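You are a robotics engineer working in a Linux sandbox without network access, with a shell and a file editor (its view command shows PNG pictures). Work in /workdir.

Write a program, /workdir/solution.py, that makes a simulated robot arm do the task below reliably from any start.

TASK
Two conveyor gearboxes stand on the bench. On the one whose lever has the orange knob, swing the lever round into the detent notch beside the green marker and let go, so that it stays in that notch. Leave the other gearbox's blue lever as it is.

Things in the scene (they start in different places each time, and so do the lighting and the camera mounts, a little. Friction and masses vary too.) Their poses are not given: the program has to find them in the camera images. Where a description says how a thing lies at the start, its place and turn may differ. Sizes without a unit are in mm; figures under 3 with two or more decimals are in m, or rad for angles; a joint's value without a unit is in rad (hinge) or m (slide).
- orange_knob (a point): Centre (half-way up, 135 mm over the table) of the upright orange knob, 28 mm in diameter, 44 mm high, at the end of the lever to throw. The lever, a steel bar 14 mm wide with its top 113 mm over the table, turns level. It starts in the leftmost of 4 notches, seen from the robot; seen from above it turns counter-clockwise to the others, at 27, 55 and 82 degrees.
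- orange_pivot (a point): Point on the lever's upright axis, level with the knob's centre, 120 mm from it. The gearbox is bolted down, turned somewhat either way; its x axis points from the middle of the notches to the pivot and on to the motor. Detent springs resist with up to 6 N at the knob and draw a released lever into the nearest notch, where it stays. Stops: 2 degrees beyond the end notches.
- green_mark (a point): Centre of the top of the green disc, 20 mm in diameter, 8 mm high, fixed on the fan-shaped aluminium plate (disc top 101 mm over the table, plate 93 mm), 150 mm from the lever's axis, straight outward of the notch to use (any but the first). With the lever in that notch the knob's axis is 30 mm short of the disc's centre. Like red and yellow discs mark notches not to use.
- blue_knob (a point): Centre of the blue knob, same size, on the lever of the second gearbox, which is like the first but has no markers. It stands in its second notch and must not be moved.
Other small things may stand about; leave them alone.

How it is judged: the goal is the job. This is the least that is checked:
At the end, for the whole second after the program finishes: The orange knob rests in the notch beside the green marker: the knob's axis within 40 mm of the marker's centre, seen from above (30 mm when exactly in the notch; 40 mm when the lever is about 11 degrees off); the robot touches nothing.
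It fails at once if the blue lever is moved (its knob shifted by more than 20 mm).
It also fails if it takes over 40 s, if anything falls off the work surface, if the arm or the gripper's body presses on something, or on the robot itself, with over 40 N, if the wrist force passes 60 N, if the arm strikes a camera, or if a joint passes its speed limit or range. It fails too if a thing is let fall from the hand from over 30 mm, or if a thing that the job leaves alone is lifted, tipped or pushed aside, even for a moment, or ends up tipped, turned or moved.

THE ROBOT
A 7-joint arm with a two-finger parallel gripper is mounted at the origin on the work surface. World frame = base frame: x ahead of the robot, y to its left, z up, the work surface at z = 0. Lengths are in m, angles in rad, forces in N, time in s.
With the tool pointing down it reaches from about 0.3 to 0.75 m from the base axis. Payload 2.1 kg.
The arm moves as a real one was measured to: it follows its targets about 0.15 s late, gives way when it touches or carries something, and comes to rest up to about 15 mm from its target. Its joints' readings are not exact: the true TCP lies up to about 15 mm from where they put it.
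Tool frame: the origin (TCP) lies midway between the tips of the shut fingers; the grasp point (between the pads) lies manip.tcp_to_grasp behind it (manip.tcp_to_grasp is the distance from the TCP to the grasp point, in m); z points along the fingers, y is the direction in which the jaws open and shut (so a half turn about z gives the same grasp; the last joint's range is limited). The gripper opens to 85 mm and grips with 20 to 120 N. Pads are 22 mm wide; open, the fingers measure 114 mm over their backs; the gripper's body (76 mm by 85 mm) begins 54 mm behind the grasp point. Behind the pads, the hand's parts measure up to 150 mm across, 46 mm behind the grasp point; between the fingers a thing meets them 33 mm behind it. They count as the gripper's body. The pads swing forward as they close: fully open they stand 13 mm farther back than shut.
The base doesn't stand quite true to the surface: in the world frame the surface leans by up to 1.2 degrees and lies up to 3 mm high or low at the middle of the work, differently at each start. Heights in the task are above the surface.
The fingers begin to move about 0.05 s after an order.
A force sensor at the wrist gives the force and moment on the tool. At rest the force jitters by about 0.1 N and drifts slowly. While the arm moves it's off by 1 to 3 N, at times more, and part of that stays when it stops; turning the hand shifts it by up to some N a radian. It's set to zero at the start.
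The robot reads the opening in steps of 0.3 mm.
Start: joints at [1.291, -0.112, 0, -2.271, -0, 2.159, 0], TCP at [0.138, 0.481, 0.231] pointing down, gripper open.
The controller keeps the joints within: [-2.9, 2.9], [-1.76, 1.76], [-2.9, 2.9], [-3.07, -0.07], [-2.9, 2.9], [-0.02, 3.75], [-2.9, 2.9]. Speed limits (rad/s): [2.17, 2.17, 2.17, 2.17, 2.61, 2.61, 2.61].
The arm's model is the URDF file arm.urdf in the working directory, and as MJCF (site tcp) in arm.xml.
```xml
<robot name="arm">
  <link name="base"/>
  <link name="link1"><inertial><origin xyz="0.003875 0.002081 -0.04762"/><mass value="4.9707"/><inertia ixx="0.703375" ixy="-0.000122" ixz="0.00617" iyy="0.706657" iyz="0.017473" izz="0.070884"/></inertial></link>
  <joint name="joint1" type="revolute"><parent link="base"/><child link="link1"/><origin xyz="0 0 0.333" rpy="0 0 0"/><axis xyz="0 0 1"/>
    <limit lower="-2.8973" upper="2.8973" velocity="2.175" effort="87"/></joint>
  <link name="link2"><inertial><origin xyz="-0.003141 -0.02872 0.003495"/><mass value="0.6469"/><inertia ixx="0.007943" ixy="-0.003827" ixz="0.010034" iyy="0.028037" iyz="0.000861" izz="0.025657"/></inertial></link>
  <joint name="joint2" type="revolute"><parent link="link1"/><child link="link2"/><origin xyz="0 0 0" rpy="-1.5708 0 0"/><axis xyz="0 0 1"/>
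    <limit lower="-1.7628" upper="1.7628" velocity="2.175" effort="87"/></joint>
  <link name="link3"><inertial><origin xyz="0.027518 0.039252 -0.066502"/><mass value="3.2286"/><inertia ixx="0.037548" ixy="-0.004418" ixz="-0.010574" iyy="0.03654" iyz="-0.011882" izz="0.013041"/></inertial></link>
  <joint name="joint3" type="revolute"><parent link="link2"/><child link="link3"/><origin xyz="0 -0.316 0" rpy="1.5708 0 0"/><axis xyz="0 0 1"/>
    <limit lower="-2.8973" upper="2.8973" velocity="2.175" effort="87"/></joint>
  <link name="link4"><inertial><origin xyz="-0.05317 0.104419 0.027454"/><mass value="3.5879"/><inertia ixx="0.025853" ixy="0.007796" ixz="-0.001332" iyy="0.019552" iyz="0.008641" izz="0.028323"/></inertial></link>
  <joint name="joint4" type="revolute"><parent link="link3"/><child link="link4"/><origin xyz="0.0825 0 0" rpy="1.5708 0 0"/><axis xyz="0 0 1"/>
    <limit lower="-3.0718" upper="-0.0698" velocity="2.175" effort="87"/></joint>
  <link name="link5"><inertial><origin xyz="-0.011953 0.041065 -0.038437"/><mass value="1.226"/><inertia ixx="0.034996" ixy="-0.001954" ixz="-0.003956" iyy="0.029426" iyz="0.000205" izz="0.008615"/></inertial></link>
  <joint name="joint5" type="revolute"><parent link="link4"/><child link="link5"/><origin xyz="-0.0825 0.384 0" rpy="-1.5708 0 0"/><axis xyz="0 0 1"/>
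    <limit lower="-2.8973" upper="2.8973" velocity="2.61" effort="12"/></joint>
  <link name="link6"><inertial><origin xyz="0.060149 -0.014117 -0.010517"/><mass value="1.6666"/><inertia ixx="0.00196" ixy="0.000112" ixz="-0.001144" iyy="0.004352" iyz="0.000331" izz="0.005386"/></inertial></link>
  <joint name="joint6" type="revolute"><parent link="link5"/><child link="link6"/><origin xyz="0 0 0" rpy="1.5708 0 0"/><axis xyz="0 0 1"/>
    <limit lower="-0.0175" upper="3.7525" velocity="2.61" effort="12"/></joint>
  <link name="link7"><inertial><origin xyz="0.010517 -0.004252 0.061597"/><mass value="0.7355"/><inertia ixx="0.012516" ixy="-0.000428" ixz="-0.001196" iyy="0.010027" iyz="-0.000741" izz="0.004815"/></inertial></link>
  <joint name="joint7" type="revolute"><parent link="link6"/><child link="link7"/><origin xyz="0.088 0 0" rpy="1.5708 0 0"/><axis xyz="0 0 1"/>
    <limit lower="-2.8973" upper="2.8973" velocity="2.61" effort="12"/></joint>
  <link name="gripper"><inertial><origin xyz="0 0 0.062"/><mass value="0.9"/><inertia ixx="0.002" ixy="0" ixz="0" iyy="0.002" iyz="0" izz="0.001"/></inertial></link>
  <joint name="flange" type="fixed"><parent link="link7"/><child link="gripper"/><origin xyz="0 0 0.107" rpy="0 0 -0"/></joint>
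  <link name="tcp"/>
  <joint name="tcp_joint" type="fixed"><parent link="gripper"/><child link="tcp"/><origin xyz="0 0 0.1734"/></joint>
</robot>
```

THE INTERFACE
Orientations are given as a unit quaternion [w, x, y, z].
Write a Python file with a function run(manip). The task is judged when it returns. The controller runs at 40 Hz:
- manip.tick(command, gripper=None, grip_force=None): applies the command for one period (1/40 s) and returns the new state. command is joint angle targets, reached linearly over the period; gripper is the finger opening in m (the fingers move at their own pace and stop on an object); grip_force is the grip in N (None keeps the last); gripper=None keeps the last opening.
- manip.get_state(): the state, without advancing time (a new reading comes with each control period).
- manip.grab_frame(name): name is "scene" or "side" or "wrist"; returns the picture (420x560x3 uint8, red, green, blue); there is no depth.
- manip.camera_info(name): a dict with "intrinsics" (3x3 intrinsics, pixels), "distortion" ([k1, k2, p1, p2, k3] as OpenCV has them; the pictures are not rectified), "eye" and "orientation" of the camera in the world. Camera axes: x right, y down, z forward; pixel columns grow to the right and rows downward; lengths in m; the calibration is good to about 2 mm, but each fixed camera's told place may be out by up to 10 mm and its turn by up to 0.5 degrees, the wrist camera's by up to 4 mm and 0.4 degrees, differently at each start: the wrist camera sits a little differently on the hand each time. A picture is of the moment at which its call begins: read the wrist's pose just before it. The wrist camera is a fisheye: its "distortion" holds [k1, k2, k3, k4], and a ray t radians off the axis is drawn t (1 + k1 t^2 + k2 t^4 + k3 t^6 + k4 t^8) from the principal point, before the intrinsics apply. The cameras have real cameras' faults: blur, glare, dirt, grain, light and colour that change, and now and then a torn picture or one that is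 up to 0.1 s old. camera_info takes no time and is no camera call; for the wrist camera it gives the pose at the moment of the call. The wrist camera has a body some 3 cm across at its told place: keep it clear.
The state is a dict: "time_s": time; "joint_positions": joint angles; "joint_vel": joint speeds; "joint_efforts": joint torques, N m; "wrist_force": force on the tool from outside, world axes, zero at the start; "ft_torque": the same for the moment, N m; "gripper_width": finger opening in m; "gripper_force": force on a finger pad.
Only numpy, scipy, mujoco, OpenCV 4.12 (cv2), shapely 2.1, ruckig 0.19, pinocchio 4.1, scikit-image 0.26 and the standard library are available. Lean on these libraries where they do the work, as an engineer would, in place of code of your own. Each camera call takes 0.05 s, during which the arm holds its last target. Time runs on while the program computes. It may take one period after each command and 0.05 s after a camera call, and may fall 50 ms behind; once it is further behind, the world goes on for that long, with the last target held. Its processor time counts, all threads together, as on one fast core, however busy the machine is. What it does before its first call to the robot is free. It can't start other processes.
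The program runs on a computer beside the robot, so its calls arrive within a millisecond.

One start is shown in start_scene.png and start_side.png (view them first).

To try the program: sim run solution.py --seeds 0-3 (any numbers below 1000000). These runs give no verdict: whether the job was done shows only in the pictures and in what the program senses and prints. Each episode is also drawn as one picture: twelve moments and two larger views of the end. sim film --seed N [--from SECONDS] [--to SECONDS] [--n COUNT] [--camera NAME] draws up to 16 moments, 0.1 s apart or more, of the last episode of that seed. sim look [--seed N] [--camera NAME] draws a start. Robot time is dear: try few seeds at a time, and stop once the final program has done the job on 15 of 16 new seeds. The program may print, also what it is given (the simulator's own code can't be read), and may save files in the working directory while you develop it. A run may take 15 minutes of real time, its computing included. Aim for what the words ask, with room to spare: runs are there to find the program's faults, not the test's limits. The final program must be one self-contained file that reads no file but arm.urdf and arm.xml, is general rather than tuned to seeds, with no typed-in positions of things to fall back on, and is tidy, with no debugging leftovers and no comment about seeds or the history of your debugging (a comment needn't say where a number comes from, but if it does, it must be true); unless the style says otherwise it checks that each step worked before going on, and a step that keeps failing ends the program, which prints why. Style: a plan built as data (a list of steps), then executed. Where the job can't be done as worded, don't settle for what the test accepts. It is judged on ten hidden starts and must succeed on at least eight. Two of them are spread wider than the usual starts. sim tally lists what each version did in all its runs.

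View /workdir/start_scene.png

View /workdir/start_side.png

```bash
cd /workdir; ls -la; cat arm.xml; sim --help; sim run --help; sim look --help; nproc
```

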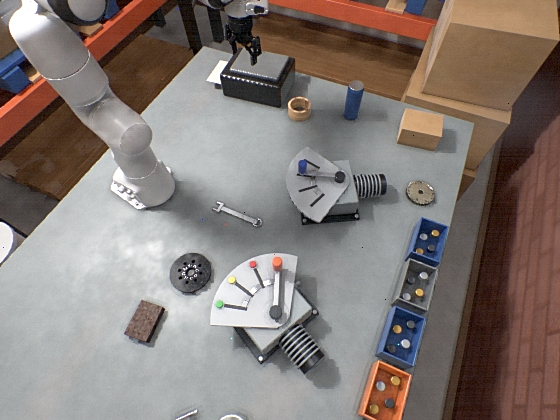

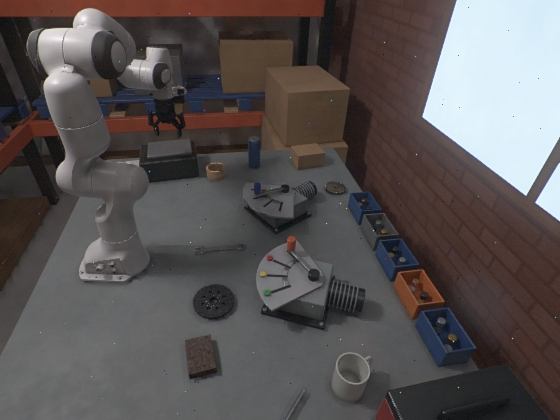

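```text
total 692
drwxr-xr-x  3 agent agent   4096 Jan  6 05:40 .
drwxr-xr-x 23 root  root    4096 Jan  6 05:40 ..
-rw-r--r--  1 agent agent   3563 Jan  1  1970 arm.urdf
-rw-r--r--  1 agent agent   2535 Jan  1  1970 arm.xml
drwxr-xr-x  2 agent agent   4096 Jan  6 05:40 pics
-rw-r--r--  1 agent agent 390740 Jan  1  1970 start_scene.png
-rw-r--r--  1 agent agent 291395 Jan  1  1970 start_side.png
<mujoco model="arm">
  <compiler angle="radian" eulerseq="XYZ"/>
  <worldbody>
    <body name="link1" pos="0 0 0.333" euler="0 0 0">
      <joint name="joint1" axis="0 0 1" range="-2.8973 2.8973" armature="0.135"/>
      <inertial pos="0.003875 0.002081 -0.04762" mass="4.9707" fullinertia="0.703375 0.706657 0.070884 -0.000122 0.00617 0.017473"/>
      <body name="link2" pos="0 0 0" euler="-1.5708 0 0">
        <joint name="joint2" axis="0 0 1" range="-1.7628 1.7628" armature="0.271"/>
        <inertial pos="-0.003141 -0.02872 0.003495" mass="0.6469" fullinertia="0.007943 0.028037 0.025657 -0.003827 0.010034 0.000861"/>
        <body name="link3" pos="0 -0.316 0" euler="1.5708 0 0">
          <joint name="joint3" axis="0 0 1" range="-2.8973 2.8973" armature="0.0984"/>
          <inertial pos="0.027518 0.039252 -0.066502" mass="3.2286" fullinertia="0.037548 0.03654 0.013041 -0.004418 -0.010574 -0.011882"/>
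          <body name="link4" pos="0.0825 0 0" euler="1.5708 0 0">
            <joint name="joint4" axis="0 0 1" range="-3.0718 -0.0698" armature="0.0771"/>
            <inertial pos="-0.05317 0.104419 0.027454" mass="3.5879" fullinertia="0.025853 0.019552 0.028323 0.007796 -0.001332 0.008641"/>
            <body name="link5" pos="-0.0825 0.384 0" euler="-1.5708 0 0">
              <joint name="joint5" axis="0 0 1" range="-2.8973 2.8973" armature="0.0378"/>
              <inertial pos="-0.011953 0.041065 -0.038437" mass="1.226" fullinertia="0.034996 0.029426 0.008615 -0.001954 -0.003956 0.000205"/>
              <body name="link6" pos="0 0 0" euler="1.5708 0 0">
                <joint name="joint6" axis="0 0 1" range="-0.0175 3.7525" armature="0.0402"/>
                <inertial pos="0.060149 -0.014117 -0.010517" mass="1.6666" fullinertia="0.00196 0.004352 0.005386 0.000112 -0.001144 0.000331"/>
                <body name="link7" pos="0.088 0 0" euler="1.5708 0 0">
                  <joint name="joint7" axis="0 0 1" range="-2.8973 2.8973" armature="0.0228"/>
                  <inertial pos="0.010517 -0.004252 0.061597" mass="0.7355" fullinertia="0.012516 0.010027 0.004815 -0.000428 -0.001196 -0.000741"/>
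                  <body name="gripper" pos="0 0 0.107" euler="0 0 -0">
                    <inertial pos="0 0 0.062" mass="0.9" diaginertia="0.002 0.002 0.001"/>
                    <site name="tcp" pos="0 0 0.1734"/>
                  </body>
                </body>
              </body>
            </body>
          </body>
        </body>
      </body>
    </body>
  </worldbody>
</mujoco>usage: sim [-h] {run,look,film,tally} ...

positional arguments:
  {run,look,film,tally}

options:
  -h, --help            show this help message and exit
usage: sim run [-h] [--seeds SEEDS] [--film] program

positional arguments:
  program

options:
  -h, --help     show this help message and exit
  --seeds SEEDS
  --film
usage: sim look [-h] [--seed SEED] [--camera CAMERA]

options:
  -h, --help       show this help message and exit
  --seed SEED
  --camera CAMERA
4
```

```bash
cd /workdir; for s in 1 2 3 4 5 6; do sim look --seed $s --camera scene; done; sim look --seed 1 --camera wrist; sim look --seed 1; ls pics
```

```text
picture: /workdir/pics/look_1.png
picture: /workdir/pics/look_2.png
picture: /workdir/pics/look_3.png
picture: /workdir/pics/look_4.png
picture: /workdir/pics/look_5.png
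picture: /workdir/pics/look_6.png
picture: /workdir/pics/look_7.png
picture: /workdir/pics/look_8.png
look_1.png
look_2.png
look_3.png
look_4.png
look_5.png
look_6.png
look_7.png
look_8.png
```

```bash
cd /workdir; python3 -c "
import cv2,numpy as np
im=[cv2.imread(f'pics/look_{i}.png') for i in range(1,9)]
print([i.shape for i in im])
cv2.imwrite('/tmp/m.png',np.vstack([np.hstack(im[:3]),np.hstack(im[3:6])]))"
```

View /tmp/m.png

View /workdir/pics/look_7.png

```text
[(420, 560, 3), (420, 560, 3), (420, 560, 3), (420, 560, 3), (420, 560, 3), (420, 560, 3), (420, 560, 3), (420, 560, 3)]
```

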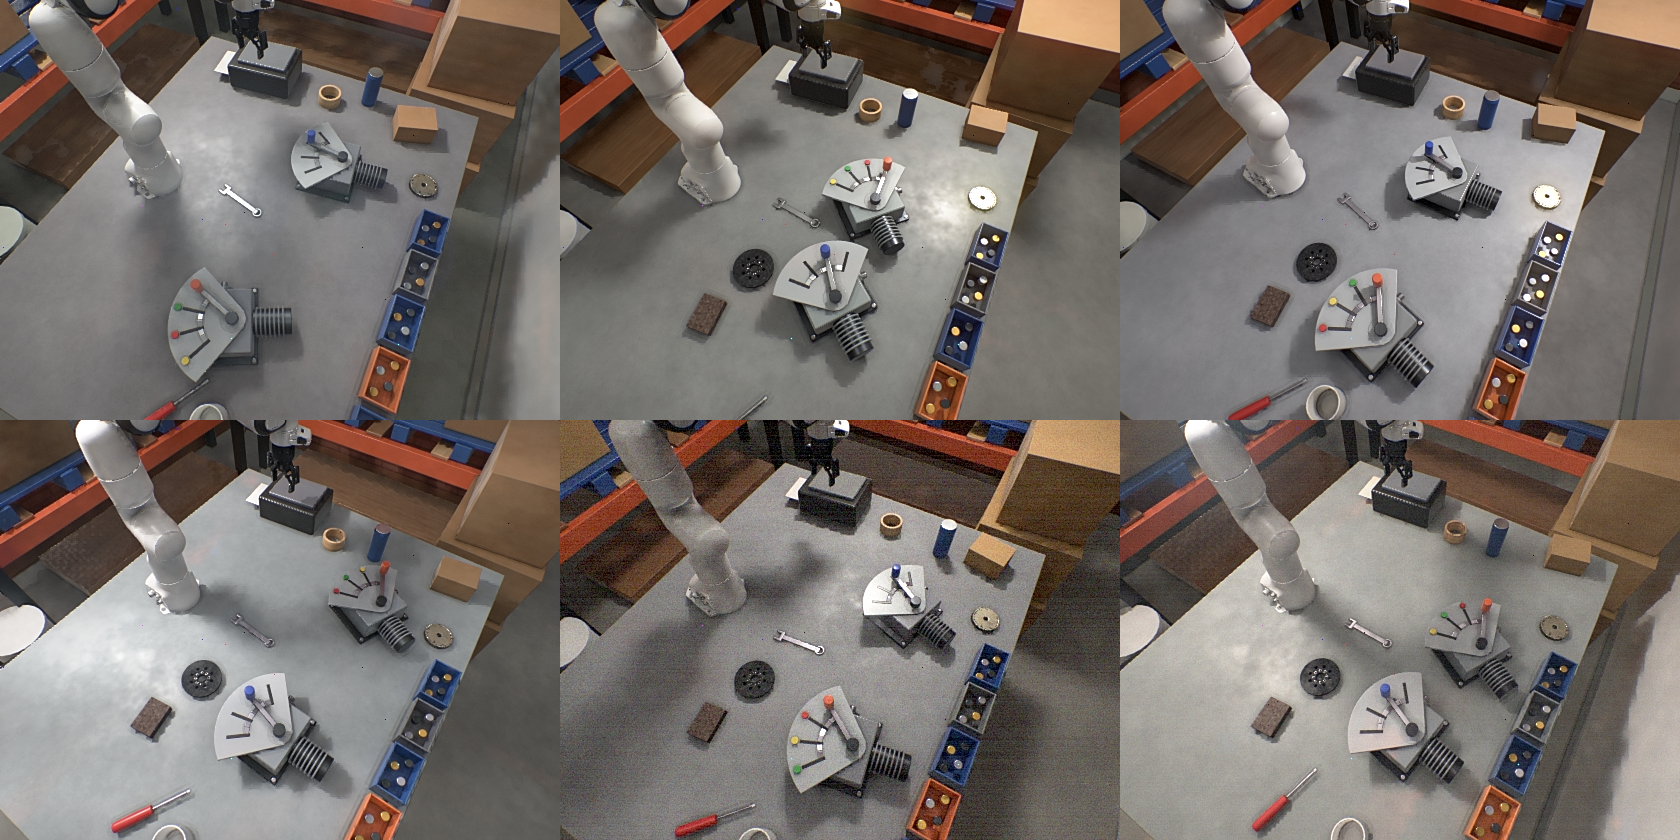

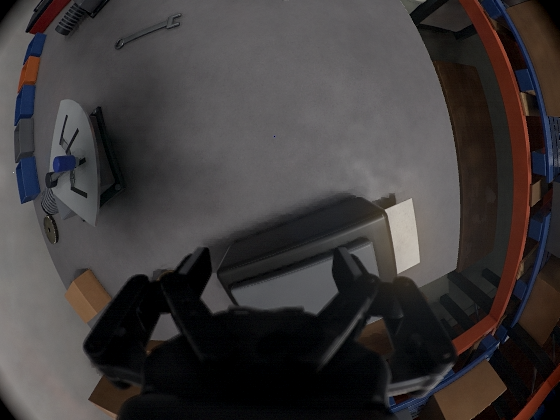

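```bash
cd /workdir; mkdir -p data; cat > probe.py <<'E'
import pickle, time, numpy as np
def run(m):
    d={'state':m.get_state(),'g':m.tcp_to_grasp,'f':[]}
    for k in range(3):
        for c in ('scene','side','wrist'):
            d['f'].append((c,m.camera_info(c),m.grab_frame(c)))
    pickle.dump(d,open('data/p_%d.pkl'%time.time_ns(),'wb'))
    print(d['state'],d['g'])
    for f in d['f'][:3]: print(f[0],f[1])
E
time sim run probe.py --seeds 0-7 | cut -c1-700 | head -30; ls data pics
```

```text
seed 0: ran (1.75 s)
  peaks (forces smoothed over 0.04 s; joint_speed as a share of its limit): {'wrist_N': 0.06, 'joint_speed': 0.0}
  printed:
    {'time_s': 0.0, 'joint_positions': array([ 1.29099355e+00, -1.08215596e-01,  1.23719243e-05, -2.27045943e+00,
           -2.25656800e-07,  2.15929462e+00,  1.21019340e-05]), 'joint_vel': array([-2.82362030e-03, -1.14666887e-03, -1.95367120e-03,  5.03586882e-05,
            1.53768209e-03,  4.69162297e-03,  4.87606360e-04]), 'joint_efforts': array([ -0.10364041, -27.20259332,  -0.19807651,  22.72187495,
             0.57219393,   2.50135811,  -0.05480062]), 'wrist_force': array([0., 0., 0.]), 'ft_torque': array([-0.00235018, -0.00152018, -0.00353504]), 'gripper_force': 0.0, 'gripper_width': 0.085344} 0.0187
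    scene {'intrinsics': array([[342.69375,   0.     , 286.12375],
           [  0.     , 342.265  , 211.53875],
           [  0.     ,   0.     ,   1.     ]]), 'distortion': array([-0.05285,  0.06207,  0.00023,  0.00036, -0.02104]), 'eye': array([ 0.72659197, -0.46673776,  1.00450651]), 'orientation': array([-0.26596007,  0.93001717,  0.24483554, -0.0662485 ])}
    side {'intrinsics': array([[344.4525 ,   0.     , 272.12375],
           [  0.     , 343.56   , 211.46875],
           [  0.     ,   0.     ,   1.     ]]), 'distortion': array([-0.05142,  0.05377, -0.00019,  0.00067, -0.01749]), 'eye': array([ 0.33465177, -0.90774988,  0.85673846]), 'orientation': array([-0.44162574,  0.89291241, -0.08202949,  0.03074568])}
    wrist {'intrinsics': array([[216.153,   0.   , 279.101],
           [  0.   , 216.237, 211.187],
           [  0.   ,   0.   ,   1.   ]]), 'distortion': array([-0.02242,  0.00425, -0.00316,  0.00027]), 'eye': array([0.11645905, 0.41285634, 0.37219475]), 'orientation': array([0.01943108, 0.13802223, 0.98079665, 0.13641929])}
seed 1: ran (1.75 s)
  peaks (forces smoothed over 0.04 s; joint_speed as a share of its limit): {'wrist_N': 0.05, 'joint_speed': 0.0}
  printed:
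    {'time_s': 0.0, 'joint_positions': array([ 1.29100104e+00, -1.08181540e-01,  4.84672499e-05, -2.27046030e+00,
            2.06768478e-06,  2.15932037e+00, -3.16102179e-06]), 'joint_vel': array([-0.00239348,  0.00017807,  0.0035484 ,  0.00347481,  0.00218255,
            0.00247677,  0.00120565]), 'joint_efforts': array([ -0.45243625, -26.78400618,  -0.56956753,  22.88746513,
             0.59037234,   2.54367201,  -0.05294568]), 'wrist_force': array([0., 0., 0.]), 'ft_torque': array([ 0.00348841, -0.00798133,  0.00236136]), 'gripper_force': 0.0, 'gripper_width': 0.085344} 0.0187
    scene {'intrinsics': array([[342.69375,   0.     , 286.12375],
           [  0.     , 342.265  , 211.53875],
           [  0.     ,   0.     ,   1.     ]]), 'distortion': array([-0.05285,  0.06207,  0.00023,  0.00036, -0.02104]), 'eye': array([ 0.72871738, -0.43251166,  1.00014758]), 'orientation': array([-0.24387557,  0.94412202,  0.21141641, -0.06679392])}
    side {'intrinsics': array([[344.4525 ,   0.     , 272.12375],
           [  0.     , 343.56   , 211.46875],
           [  0.     ,   0.     ,   1.     ]]), 'distortion': array([-0.05142,  0.05377, -0.00019,  0.00067, -0.01749]), 'eye': array([ 0.36521715, -0.90019384,  0.86336105]), 'orientation': array([-0.44060874,  0.89502146, -0.06656121,  0.01923859])}
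    wrist {'intrinsics': array([[216.153,   0.   , 279.101],
data:
p_1799215130543676117.pkl
p_1799215130565021982.pkl
p_1799215130577853450.pkl
p_1799215133367203229.pkl
p_1799215141256873428.pkl
p_1799215141908908209.pkl
p_1799215141988593309.pkl

pics:
look_1.png
look_2.png
look_3.png
look_4.png
look_5.png
look_6.png
look_7.png
look_8.png

real	0m22.753s
user	0m0.040s
sys	0m0.028s
```

```bash
cd /workdir; ls data; cat > /tmp/a.py <<'E'
import pickle,glob,cv2,numpy as np,mujoco
from scipy.spatial.transform import Rotation as R
M=mujoco.MjModel.from_xml_path('arm.xml');D=mujoco.MjData(M)
out=[]
for f in sorted(glob.glob('data/p_*')):
    d=pickle.load(open(f,'rb'))
    D.qpos[:]=d['state']['joint_positions'];mujoco.mj_kinematics(M,D)
    p=D.site_xpos[0];Rt=D.site_xmat[0].reshape(3,3)
    w=d['f'][2][1];Rc=R.from_quat(np.roll(w['orientation'],-1)).as_matrix()
    print(p.round(3),(Rt.T@(w['eye']-p)).round(4),(Rt.T@Rc).round(2).tolist())
    row=[]
    for c,i,im in d['f'][:2]:
        X,Y=np.meshgrid(np.arange(.2,.9,.0025),np.arange(.55,-.55,-.0025))
        P=np.stack([X,Y,X*0+.101],-1).reshape(-1,3)
        Rc=R.from_quat(np.roll(i['orientation'],-1)).as_matrix()
        uv=cv2.projectPoints((P-i['eye'])@Rc,np.zeros(3),np.zeros(3),i['intrinsics'],i['distortion'])[0].reshape(*X.shape,2).astype('f')
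        row.append(cv2.remap(im,uv,None,1)[...,::-1])
    out.append(np.vstack(row))
print(Rt.round(2))
cv2.imwrite('/tmp/m.png',np.hstack(out))
E
python3 /tmp/a.py
```

View /tmp/m.png

```text
p_1799215130543676117.pkl
p_1799215130565021982.pkl
p_1799215130577853450.pkl
p_1799215133367203229.pkl
p_1799215141256873428.pkl
p_1799215141908908209.pkl
p_1799215141988593309.pkl
p_1799215146255686438.pkl
[0.138 0.48  0.23 ] [-0.0713 -0.0021 -0.1422] [[-0.0, 0.96, 0.28], [-1.0, -0.0, 0.0], [0.0, -0.28, 0.96]]
[0.138 0.48  0.23 ] [-0.0713 -0.0021 -0.1422] [[-0.0, 0.96, 0.28], [-1.0, -0.0, 0.0], [0.0, -0.28, 0.96]]
[0.138 0.48  0.23 ] [-0.0713 -0.0021 -0.1422] [[-0.0, 0.96, 0.28], [-1.0, -0.0, 0.0], [0.0, -0.28, 0.96]]
[0.138 0.48  0.23 ] [-0.0713 -0.0021 -0.1422] [[-0.0, 0.96, 0.28], [-1.0, -0.0, 0.0], [0.0, -0.28, 0.96]]
[0.138 0.48  0.23 ] [-0.0713 -0.0021 -0.1422] [[-0.0, 0.96, 0.28], [-1.0, -0.0, 0.0], [0.0, -0.28, 0.96]]
[0.138 0.48  0.23 ] [-0.0713 -0.0021 -0.1422] [[-0.0, 0.96, 0.28], [-1.0, -0.0, 0.0], [0.0, -0.28, 0.96]]
[0.138 0.48  0.23 ] [-0.0713 -0.0021 -0.1422] [[-0.0, 0.96, 0.28], [-1.0, -0.0, 0.0], [0.0, -0.28, 0.96]]
[0.138 0.48  0.23 ] [-0.0713 -0.0021 -0.1422] [[-0.0, 0.96, 0.28], [-1.0, -0.0, 0.0], [0.0, -0.28, 0.96]]
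[[ 0.28  0.96 -0.  ]
 [ 0.96 -0.28 -0.  ]
 [-0.   -0.   -1.  ]]
```

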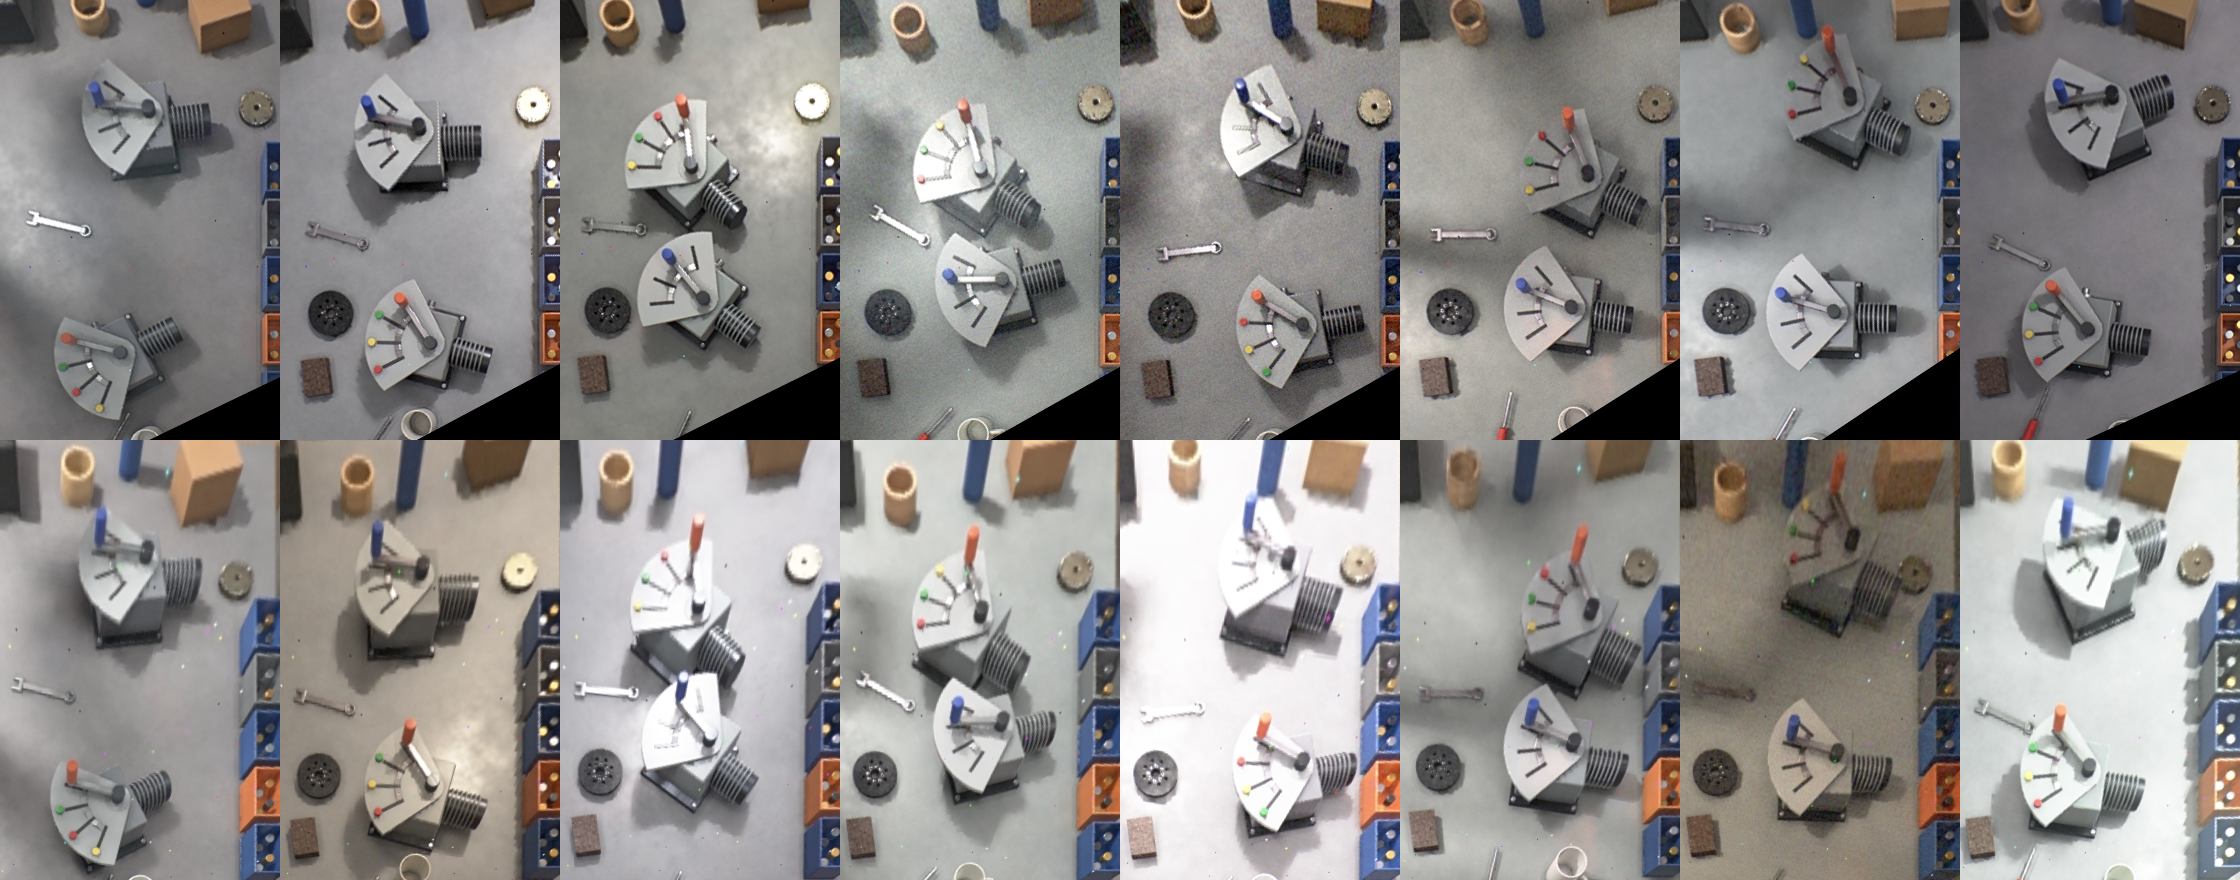

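```bash
cd /workdir; cat > solution.py <<'E'
"""Swing the orange-knobbed gearbox lever into the notch beside the green marker.

The knob and the three marker discs form a known rigid pattern. A fixed camera finds it
roughly and the wrist camera measures it closely. The hand takes the knob from above, turns
with the lever about its pivot while yielding to side loads, lets go and looks at the result.
"""
import itertools
from collections import deque
from dataclasses import dataclass
from typing import Callable, Optional

import cv2
import mujoco
import numpy as np
from scipy import ndimage
from scipy.optimize import least_squares
from scipy.spatial.transform import Rotation
from shapely import Point

# The gearbox (m, rad). Lever angles count counter-clockwise from the first notch.
NOTCHES = np.radians([0.0, 27.0, 55.0, 82.0])
LEVER_LENGTH = 0.120
KNOB_Z, KNOB_RADIUS, KNOB_HEIGHT = 0.135, 0.014, 0.044
DISC_Z, DISC_RADIUS, DISC_ORBIT = 0.101, 0.010, 0.150

# Heights of the TCP over the surface.
SURVEY_Z, LOOK_Z, HOVER_Z, GRIP_Z = 0.36, 0.24, 0.185, 0.129

DT = 1 / 40
LAG_TICKS = 6           # the arm follows its targets this late
OPEN_WIDTH = 0.085
GRIP_FORCE = 30.0
TOUCH_FORCE = 12.0      # stops a move that should meet nothing
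JAM_FORCE = 28.0        # stops a move with the knob in hand
NOTCH_TOLERANCE = np.radians(5.0)
MAX_TRIES = 3
RETRY_DEADLINE = 27.0   # s; a later retry could not be finished in time


class StepFailed(Exception):
    """A step of the plan did not have its intended effect."""


def unit(angle):
    return np.array([np.cos(angle), np.sin(angle), 0.0])


def bearing(vector):
    return np.arctan2(vector[1], vector[0])


def wrap(angle):
    return (angle + np.pi) % (2 * np.pi) - np.pi


# ---------------------------------------------------------------- vision

@dataclass
class Gearbox:
    foot: np.ndarray    # where the lever's axis meets the surface
    first: float        # world direction from the pivot to the first notch
    goal: int           # index of the notch beside the green disc

    def point(self, angle, radius, height):
        return self.foot + radius * unit(self.first + angle) + [0, 0, height]

    def knob(self, angle):
        return self.point(angle, LEVER_LENGTH, KNOB_Z)

    def disc(self, notch):
        return self.point(NOTCHES[notch], DISC_ORBIT, DISC_Z)

    def angle_of(self, point):
        return wrap(bearing(point - self.foot) - self.first)

    def heading(self, angle):
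        """Direction of the tool's x axis that puts the jaws across the lever."""
        middle = NOTCHES[-1] / 2
        return wrap(self.first + middle - np.pi) + angle - middle


class View:
    """A picture from a still camera, and the geometry to measure in it."""

    def __init__(self, manip, camera):
        info = manip.camera_info(camera)
        self.fisheye = camera == "wrist"
        self.intrinsics = np.asarray(info["intrinsics"], float)
        self.distortion = np.asarray(info["distortion"], float)
        self.eye = np.asarray(info["eye"], float)
        self.rotation = Rotation.from_quat(np.roll(info["orientation"], -1))
        # The median of three frames drops grain and a torn or stale frame.
        a, b, c = (manip.grab_frame(camera) for _ in range(3))
        median = np.maximum(np.minimum(a, b), np.minimum(np.maximum(a, b), c))
        image = cv2.GaussianBlur(median.astype(np.float32), (0, 0), 0.7)
        # The middle of every view is mostly grey, which gives the white balance.
        rows, cols = image.shape[:2]
        middle = image[rows // 4:-rows // 4:4, cols // 4:-cols // 4:4].reshape(-1, 3) + 1
        image /= np.median(middle / middle.mean(axis=1, keepdims=True), axis=0)
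        red, green, blue = cv2.split(image)
        level = np.maximum(np.maximum(red, green), blue) + 15
        self.tint = {
            "warm": (red - np.maximum(green, blue)) / level,    # orange or red
            "green": (green - np.maximum(red, blue)) / level,
            "yellow": (np.minimum(red, green) - blue - 0.5 * np.abs(red - green)) / level,
        }

    def lift(self, pixels, z):
        """World points at height z that are drawn at the given pixels."""
        model = cv2.fisheye if self.fisheye else cv2
        flat = model.undistortPoints(np.asarray(pixels, float).reshape(-1, 1, 2),
                                     self.intrinsics, self.distortion).reshape(-1, 2)
        rays = self.rotation.apply(np.c_[flat, np.ones(len(flat))])
        return self.eye + rays * (z - self.eye[2]) / np.minimum(rays[:, 2:], -1e-3)

    def slide(self, point, z):
        """The point at height z on the same line of sight."""
        return self.eye + (point - self.eye) * (z - self.eye[2]) / (point[2] - self.eye[2])

    def knob_outline(self, centre):
        """Silhouette of a knob, cast on the level plane through its centre."""
        ends = []
        for rise in (-KNOB_HEIGHT / 2, KNOB_HEIGHT / 2):
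            scale = (self.eye[2] - centre[2]) / (self.eye[2] - centre[2] - rise)
            middle = self.slide(centre + [0, 0, rise], centre[2])
            ends.append(Point(middle[:2]).buffer(KNOB_RADIUS * scale))
        return ends[0].union(ends[1]).convex_hull

    def patches(self, colour, z):
        """Centre and area of each compact patch of a colour, cast on the plane at height z."""
        tint = self.tint[colour]
        found = []
        for threshold in (0.07, 0.16, 0.3):     # higher ones part a patch from its background
            labels, _ = ndimage.label(tint > threshold)
            for label, box in enumerate(ndimage.find_objects(labels), 1):
                inside = labels[box] == label
                if not 5 <= inside.sum() <= 4000:
                    continue
                rows, cols = np.nonzero(inside & (tint[box] > 0.4 * tint[box][inside].max()))
                pixels = np.c_[cols + box[1].start, rows + box[0].start]
                edges = pixels[:, None] + [[0.5, 0], [-0.5, 0], [0, 0.5], [0, -0.5]]
                hull = cv2.convexHull(edges.reshape(-1, 2).astype(np.float32))
                shape = cv2.moments(self.lift(hull, z)[:, None, :2].astype(np.float32))
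                if len(pixels) < 0.7 * cv2.contourArea(hull) or shape["m00"] <= 0:
                    continue
                centre = np.array([shape["m10"] / shape["m00"], shape["m01"] / shape["m00"], z])
                if np.hypot(*centre[:2]) < 1.0:
                    found.append((centre, shape["m00"]))
        return found

    def discs(self, colour, floor):
        area = np.pi * DISC_RADIUS ** 2
        return distinct(c for c, a in self.patches(colour, floor + DISC_Z) if 0.3 < a / area < 3.0)

    def knobs(self, floor):
        return distinct(c for c, a in self.patches("warm", floor + KNOB_Z)
                        if 0.45 < a / self.knob_outline(c).area < 1.7)


def distinct(points):
    kept = []
    for point in points:
        if all(np.linalg.norm(point - other) > DISC_RADIUS for other in kept):
            kept.append(point)
    return kept


def match_pattern(view):
    """The knob and discs that best form the start pattern: (points, green notch), or None."""
    model = np.exp(1j * NOTCHES) * [LEVER_LENGTH, DISC_ORBIT, DISC_ORBIT, DISC_ORBIT]
    model -= model.mean()
    knobs = view.knobs(0.0)
    others = distinct(view.discs("warm", 0.0) + view.discs("yellow", 0.0))
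    best, least = None, 0.008
    for green in view.discs("green", 0.0):
        near_knobs = [p for p in knobs if 0.04 < np.linalg.norm(p - green) < 0.23]
        near_discs = [p for p in others if 0.04 < np.linalg.norm(p - green) < 0.18]
        for knob, pair, goal in itertools.product(
                near_knobs, itertools.permutations(near_discs, 2), (1, 2, 3)):
            points = [knob, *pair]
            points.insert(goal, green)
            seen = np.array(points) @ [1, 1j, 0]
            seen -= seen.mean()
            similarity = np.vdot(model, seen) / np.vdot(model, model)
            misfit = np.abs(seen - similarity * model).max()
            if 0.82 < abs(similarity) < 1.2 and misfit < least:
                best, least = (points, goal), misfit
    return best


def find_gearbox(view):
    """The marked gearbox with its lever in the first notch, or None."""
    match = match_pattern(view)
    if match is None:
        return None
    points, goal = match

    def misfit(params):
        box = Gearbox(params[:3], params[3], goal)
        knob = box.knob(0.0)
        errors = [view.slide(points[0], knob[2])[:2] - view.knob_outline(knob).centroid.coords[0]]
        for notch in (1, 2, 3):
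            disc = box.disc(notch) - [0, 0, 0.003]      # the disc's side shows too
            errors.append((view.slide(points[notch], disc[2]) - disc)[:2])
        return np.append(errors, params[2] * (0.02 if view.fisheye else 0.5))

    outward = bearing(points[3] - points[1]) - np.pi / 2
    foot = points[2] - DISC_ORBIT * unit(outward)
    fit = least_squares(misfit, [foot[0], foot[1], 0.0, outward - NOTCHES[2]], method="lm")
    return Gearbox(fit.x[:3], fit.x[3], goal)


def find_knob(view, box):
    """Centre of the orange knob anywhere on its lever's arc."""
    def off_arc(point):
        return np.linalg.norm(point - box.knob(np.clip(box.angle_of(point), 0, NOTCHES[-1])))

    seen = min(view.knobs(box.foot[2]), key=off_arc, default=None)
    if seen is None or off_arc(seen) > 0.015:
        raise StepFailed("the orange knob is not in sight on its lever's arc")
    seen[:2] += seen[:2] - view.knob_outline(seen).centroid.coords[0]
    return seen


# ---------------------------------------------------------------- motion

class Arm:
    """Moves the downward-pointing tool; a pose is a TCP position and the heading of tool x."""

    def __init__(self, manip):
        self.model = mujoco.MjModel.from_xml_path("arm.xml")
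        self.data = mujoco.MjData(self.model)
        self.manip = manip
        self.state = manip.get_state()
        self.joints = np.array(self.state["joint_positions"])
        self.target, rotation = self.forward(self.joints)
        self.heading = bearing(rotation[:, 0])
        self.history = deque([self.joints] * LAG_TICKS, maxlen=LAG_TICKS)
        self.trim = np.zeros(7)         # added to the joint targets to cancel sag and friction
        self.smooth_force = np.zeros(3)
        self.force_zero = np.zeros(3)

    def forward(self, joints):
        self.data.qpos[:] = joints
        mujoco.mj_kinematics(self.model, self.data)
        site = self.data.site("tcp")
        return site.xpos.copy(), site.xmat.reshape(3, 3).copy()

    def inverse(self, position, heading, joints):
        """Joint angles for a pose, near the given ones; joint 3 stays put to hold the elbow up."""
        wanted = np.column_stack([unit(heading), unit(heading - np.pi / 2), [0, 0, -1]])
        low, high = self.model.jnt_range.T
        jacobian = np.zeros((6, 7))
        for _ in range(60):
            at, rotation = self.forward(joints)
            error = np.r_[position - at, Rotation.from_matrix(wanted @ rotation.T).as_rotvec()]
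            if np.abs(error).max() < 5e-5:
                return joints
            mujoco.mj_comPos(self.model, self.data)
            mujoco.mj_jacSite(self.model, self.data, jacobian[:3], jacobian[3:],
                              self.model.site("tcp").id)
            jacobian[:, 2] = 0
            step = jacobian.T @ np.linalg.solve(jacobian @ jacobian.T + 1e-5 * np.eye(6), error)
            joints = np.clip(joints + np.clip(step, -0.3, 0.3), low + 0.05, high - 0.05)
        raise StepFailed(f"the pose at {position.round(3)} is out of reach")

    @property
    def position(self):
        return self.forward(self.state["joint_positions"])[0]

    @property
    def force(self):
        return self.smooth_force - self.force_zero

    def tare(self):
        self.force_zero = self.smooth_force.copy()

    def tick(self, position, heading, gripper=None, trim_gain=0.0):
        self.joints = self.inverse(position, heading, self.joints)
        self.target, self.heading = position, heading
        self.state = self.manip.tick(self.joints + self.trim, gripper, GRIP_FORCE)
        late = self.history[0] - self.state["joint_positions"]
        self.history.append(self.joints)
        self.trim = np.clip(self.trim + trim_gain * DT * late, -0.04, 0.04)
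        self.smooth_force += 0.4 * (self.state["wrist_force"] - self.smooth_force)

    def hold(self, seconds, gripper=None):
        for _ in range(round(seconds / DT)):
            self.tick(self.target, self.heading, gripper)

    def move(self, position, heading, speed, force_limit=np.inf, trim_gain=0.0):
        """Go to a pose on a path that bends round the base; speed is the mean speed."""
        def polar(p, h):
            return np.array([np.hypot(p[0], p[1]), bearing(p), p[2], h])

        start = polar(self.target, self.heading)
        change = polar(position, heading) - start
        duration = max(0.4, np.linalg.norm(position - self.target) / speed,
                       abs(change[1]) / 0.7, abs(change[3] - change[1]) / 0.85)
        for share in ease(duration):
            radius, azimuth, z, h = start + share * change
            self.tick(radius * unit(azimuth) + [0, 0, z], h, trim_gain=trim_gain)
            self.guard(force_limit)

    def settle(self, tolerance, timeout=1.5):
        """Trim the joint targets until the TCP rests on its target; returns the error left."""
        self.hold(LAG_TICKS * DT)
        for _ in range(round(timeout / DT)):
            if np.linalg.norm(self.position - self.target) < tolerance:
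                break
            self.tick(self.target, self.heading, trim_gain=3.0)
        self.hold(0.2)
        return np.linalg.norm(self.position - self.target)

    def guard(self, limit):
        load = np.linalg.norm(self.force)
        if load > limit:
            raise StepFailed(f"the hand met a force of {load:.0f} N")


def ease(duration):
    """Minimum-jerk progress from 0 to 1, one value for each control period."""
    t = np.linspace(0, 1, int(np.ceil(duration / DT)) + 1)[1:]
    return t ** 3 * (10 - 15 * t + 6 * t ** 2)


# ---------------------------------------------------------------- steps

@dataclass
class Job:
    """What the steps share."""
    arm: Arm
    box: Optional[Gearbox] = None
    lever: float = 0.0      # the lever's angle as last measured

    def view(self, camera):
        return View(self.arm.manip, camera)


def locate(job):
    """Find the marked gearbox from afar."""
    for camera in ("scene", "side"):
        job.box = find_gearbox(job.view(camera))
        if job.box:
            return
    raise StepFailed("no camera shows the orange knob with its three discs")


def look_down_on_plate(job):
    middle = NOTCHES[-1] / 2
    job.arm.move(job.box.point(middle, 0.04, LOOK_Z), job.box.heading(middle), 0.3)
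    job.arm.hold(0.45)
    return job.view("wrist")


def measure(job):
    """Measure the gearbox with the wrist camera, whose errors are nearly the hand's own."""
    box = find_gearbox(look_down_on_plate(job))
    if box is None:
        raise StepFailed("the wrist camera does not show the knob with its three discs")
    job.box = box


def hover(job):
    """Stand over the knob and take a last, close look at it."""
    arm, box = job.arm, job.box
    arm.move(box.point(job.lever, LEVER_LENGTH, HOVER_Z), box.heading(job.lever), 0.15)
    arm.settle(0.002)
    knob = find_knob(job.view("wrist"), box)
    box.foot += knob - box.knob(job.lever)


@dataclass
class Step:
    action: Callable
    recover: tuple = ()                 # actions that make the arm safe after a failure
    resume: Optional[Callable] = None   # the step to go back to, if not this one


PLAN = [Step(locate), Step(measure), Step(hover)]


def run(manip):
    job = Job(Arm(manip))
    for s in PLAN:
        s.action(job)
E
cat > dev_tail.py <<'E'

# ---- development recorder
import pickle as _pk, time as _tm
_run = run
class _Rec:
    def __init__(s, m): s.m=m; s.log=[]; s.f=[]; s.marks=[]; s.tcp_to_grasp=m.tcp_to_grasp
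    def get_state(s): return s.m.get_state()
    def camera_info(s,c): return s.m.camera_info(c)
    def grab_frame(s,c):
        i=s.m.camera_info(c); im=s.m.grab_frame(c); s.f.append((c,i,im)); return im
    def tick(s,q,g=None,f=None):
        st=s.m.tick(q,g,f); s.log.append((np.array(q),st)); return st
def run(m):
    r=_Rec(m)
    def deco(f):
        def g(job):
            try: f(job)
            finally:
                a=job.arm; b=job.box; r.marks.append((f.__name__,len(r.log),None if b is None else (b.foot.copy(),b.first,b.goal)))
                print('%-8s t=%.1f'%(f.__name__,m.get_state()['time_s']), b and ((b.foot*1e3).round(1).tolist(),round(float(np.degrees(b.first)),1),b.goal),'lev %.1f'%np.degrees(job.lever),'err',((a.position-a.target)*1e3).round(1),'F',a.force.round(1),'w %.1f'%(a.state['gripper_width']*1e3))
        g.__name__=f.__name__
        return g
    w={s.action:deco(s.action) for s in PLAN}
    for s in PLAN:
        s.action=w[s.action]; s.resume=w.get(s.resume)
    try: _run(r)
    finally:
        n='data/r_%d.pkl'%_tm.time_ns(); print(n)
        _pk.dump(dict(log=r.log,f=r.f,marks=r.marks),open(n,'wb'))
E
cat > /tmp/off.py <<'E'
import sys,glob,pickle,time,numpy as np
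sys.path.insert(0,'/workdir');import solution as S
class F:
    def __init__(s,fs): s.fs=list(fs)
    def camera_info(s,c): return s.fs[0][1]
    def grab_frame(s,c): return s.fs.pop(0)[2]
if __name__=='__main__':
  for f in sorted(glob.glob('data/p_*')):
    d=pickle.load(open(f,'rb'))
    for c in('scene','side'):
        t=time.process_time();v=S.View(F([x for x in d['f'] if x[0]==c]),c);b=S.find_gearbox(v);t=time.process_time()-t
        print(c,b and ((b.foot*1e3).round(),np.degrees(b.first).round(1),b.goal),round(t,2),len(v.knobs(0)),[len(v.discs(k,0)) for k in v.tint])
E
python3 /tmp/off.py
```

```text
scene (array([ 502., -330.,    1.]), np.float64(-193.4), 1) 0.09 3 [13, 1, 37]
side (array([ 495., -336.,    0.]), np.float64(-193.8), 1) 0.07 4 [10, 3, 12]
scene (array([ 577., -306.,   -0.]), np.float64(-235.4), 1) 0.08 5 [25, 1, 41]
side (array([ 579., -311.,   -0.]), np.float64(-236.2), 1) 0.07 4 [14, 2, 27]
scene (array([528., 138.,   1.]), np.float64(-262.5), 2) 0.07 9 [23, 1, 20]
side (array([543., 137.,  -0.]), np.float64(-264.1), 2) 0.07 7 [8, 3, 6]
scene (array([553., 127.,   2.]), np.float64(-253.4), 2) 0.15 5 [62, 1, 105]
side (array([550., 117.,  -0.]), np.float64(-254.8), 2) 0.07 8 [16, 3, 16]
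scene (array([ 657., -260.,   -1.]), np.float64(-209.5), 3) 0.46 10 [136, 16, 210]
side (array([ 652., -256.,   -4.]), np.float64(-209.8), 3) 0.09 4 [11, 2, 13]
scene (array([669., 116.,   2.]), np.float64(-247.2), 2) 0.09 4 [35, 1, 36]
side (array([675., 121.,   1.]), np.float64(-248.5), 2) 0.05 9 [12, 2, 11]
scene (array([623., 304.,  -0.]), np.float64(-248.4), 2) 0.07 6 [28, 1, 12]
side (array([629., 300.,  -2.]), np.float64(-247.6), 2) 0.1 8 [39, 4, 63]
scene (array([ 520., -272.,    0.]), np.float64(-229.6), 1) 0.07 2 [17, 1, 12]
side (array([ 520., -273.,    0.]), np.float64(-229.3), 1) 0.06 8 [9, 1, 8]
```

```bash
cd /workdir; cat solution.py dev_tail.py > dev.py; sim run dev.py --seeds 3-5
cat > /tmp/w.py <<'E'
import sys,glob,pickle,cv2,numpy as np
n=int(sys.argv[1]);rows=[]
for f in sorted(glob.glob('data/r_*'))[-n:]:
    d=pickle.load(open(f,'rb'));w=[x[2] for x in d['f'] if x[0]=='wrist'][1::3]
    w=(w+[w[0]*0]*3)[:3];rows.append(np.vstack(w))
cv2.imwrite('/tmp/m.png',np.hstack(rows)[...,::-1])
E
python3 /tmp/w.py 3
```

View /tmp/m.png

```text
seed 3: ran (7.05 s, 0.1 s of it while the program computed)
  peaks (forces smoothed over 0.04 s; joint_speed as a share of its limit): {'wrist_N': 1.4, 'joint_speed': 0.57}
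  printed:
    locate   t=0.2 ([577.4, -306.4, -0.1], -235.4, 1) lev 0.0 err [0. 0. 0.] F [0. 0. 0.] w 85.3
    measure  t=3.7 ([579.7, -318.5, 5.0], -236.3, 1) lev 0.0 err [ 0.8 -0.6 -3. ] F [-0.2 -0.6 -0.3] w 85.3
    hover    t=5.8 ([580.0, -313.9, 5.0], -236.3, 1) lev 0.0 err [-0.5 -0.1  0.5] F [-0.  -0.5 -0.3] w 85.3
    data/r_1799215924888733651.pkl
seed 4: ran (5.4 s)
  peaks (forces smoothed over 0.04 s; joint_speed as a share of its limit): {'wrist_N': 2.08, 'joint_speed': 0.57}
  printed:
    locate   t=0.1 ([622.7, 303.6, -0.2], -248.7, 2) lev 0.0 err [0. 0. 0.] F [0. 0. 0.] w 85.3
    measure  t=2.4 ([644.9, 300.5, 2.5], -247.3, 2) lev 0.0 err [ 1.2  0.4 -3.2] F [ 0.4  1.  -0. ] w 85.3
    hover    t=4.1 ([642.6, 302.2, 2.5], -247.3, 2) lev 0.0 err [-1.  -0.5  0.9] F [ 0.7  1.1 -0.2] w 85.3
    data/r_1799215922766594282.pkl
seed 5: ran (7.67 s, 0.7 s of it while the program computed)
  peaks (forces smoothed over 0.04 s; joint_speed as a share of its limit): {'wrist_N': 1.52, 'joint_speed': 0.57}
  printed:
    locate   t=0.8 ([656.6, -259.6, -0.7], -209.5, 3) lev 0.0 err [0. 0. 0.] F [0. 0. 0.] w 85.3
    measure  t=4.4 ([658.1, -268.4, -1.9], -210.4, 3) lev 0.0 err [ 0.6 -0.4 -3. ] F [ 0.5 -0.3  0.1] w 85.3
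    hover    t=6.4 ([658.3, -264.7, -1.9], -210.4, 3) lev 0.0 err [-0.6 -0.2  0.7] F [ 0.6 -0.7 -0.1] w 85.3
    data/r_1799215925346505194.pkl
seed 3 drawn, picture: /workdir/pics/film_11_3.png
seed 4 drawn, picture: /workdir/pics/film_11_4.png
seed 5 drawn, picture: /workdir/pics/film_11_5.png
3 run
```

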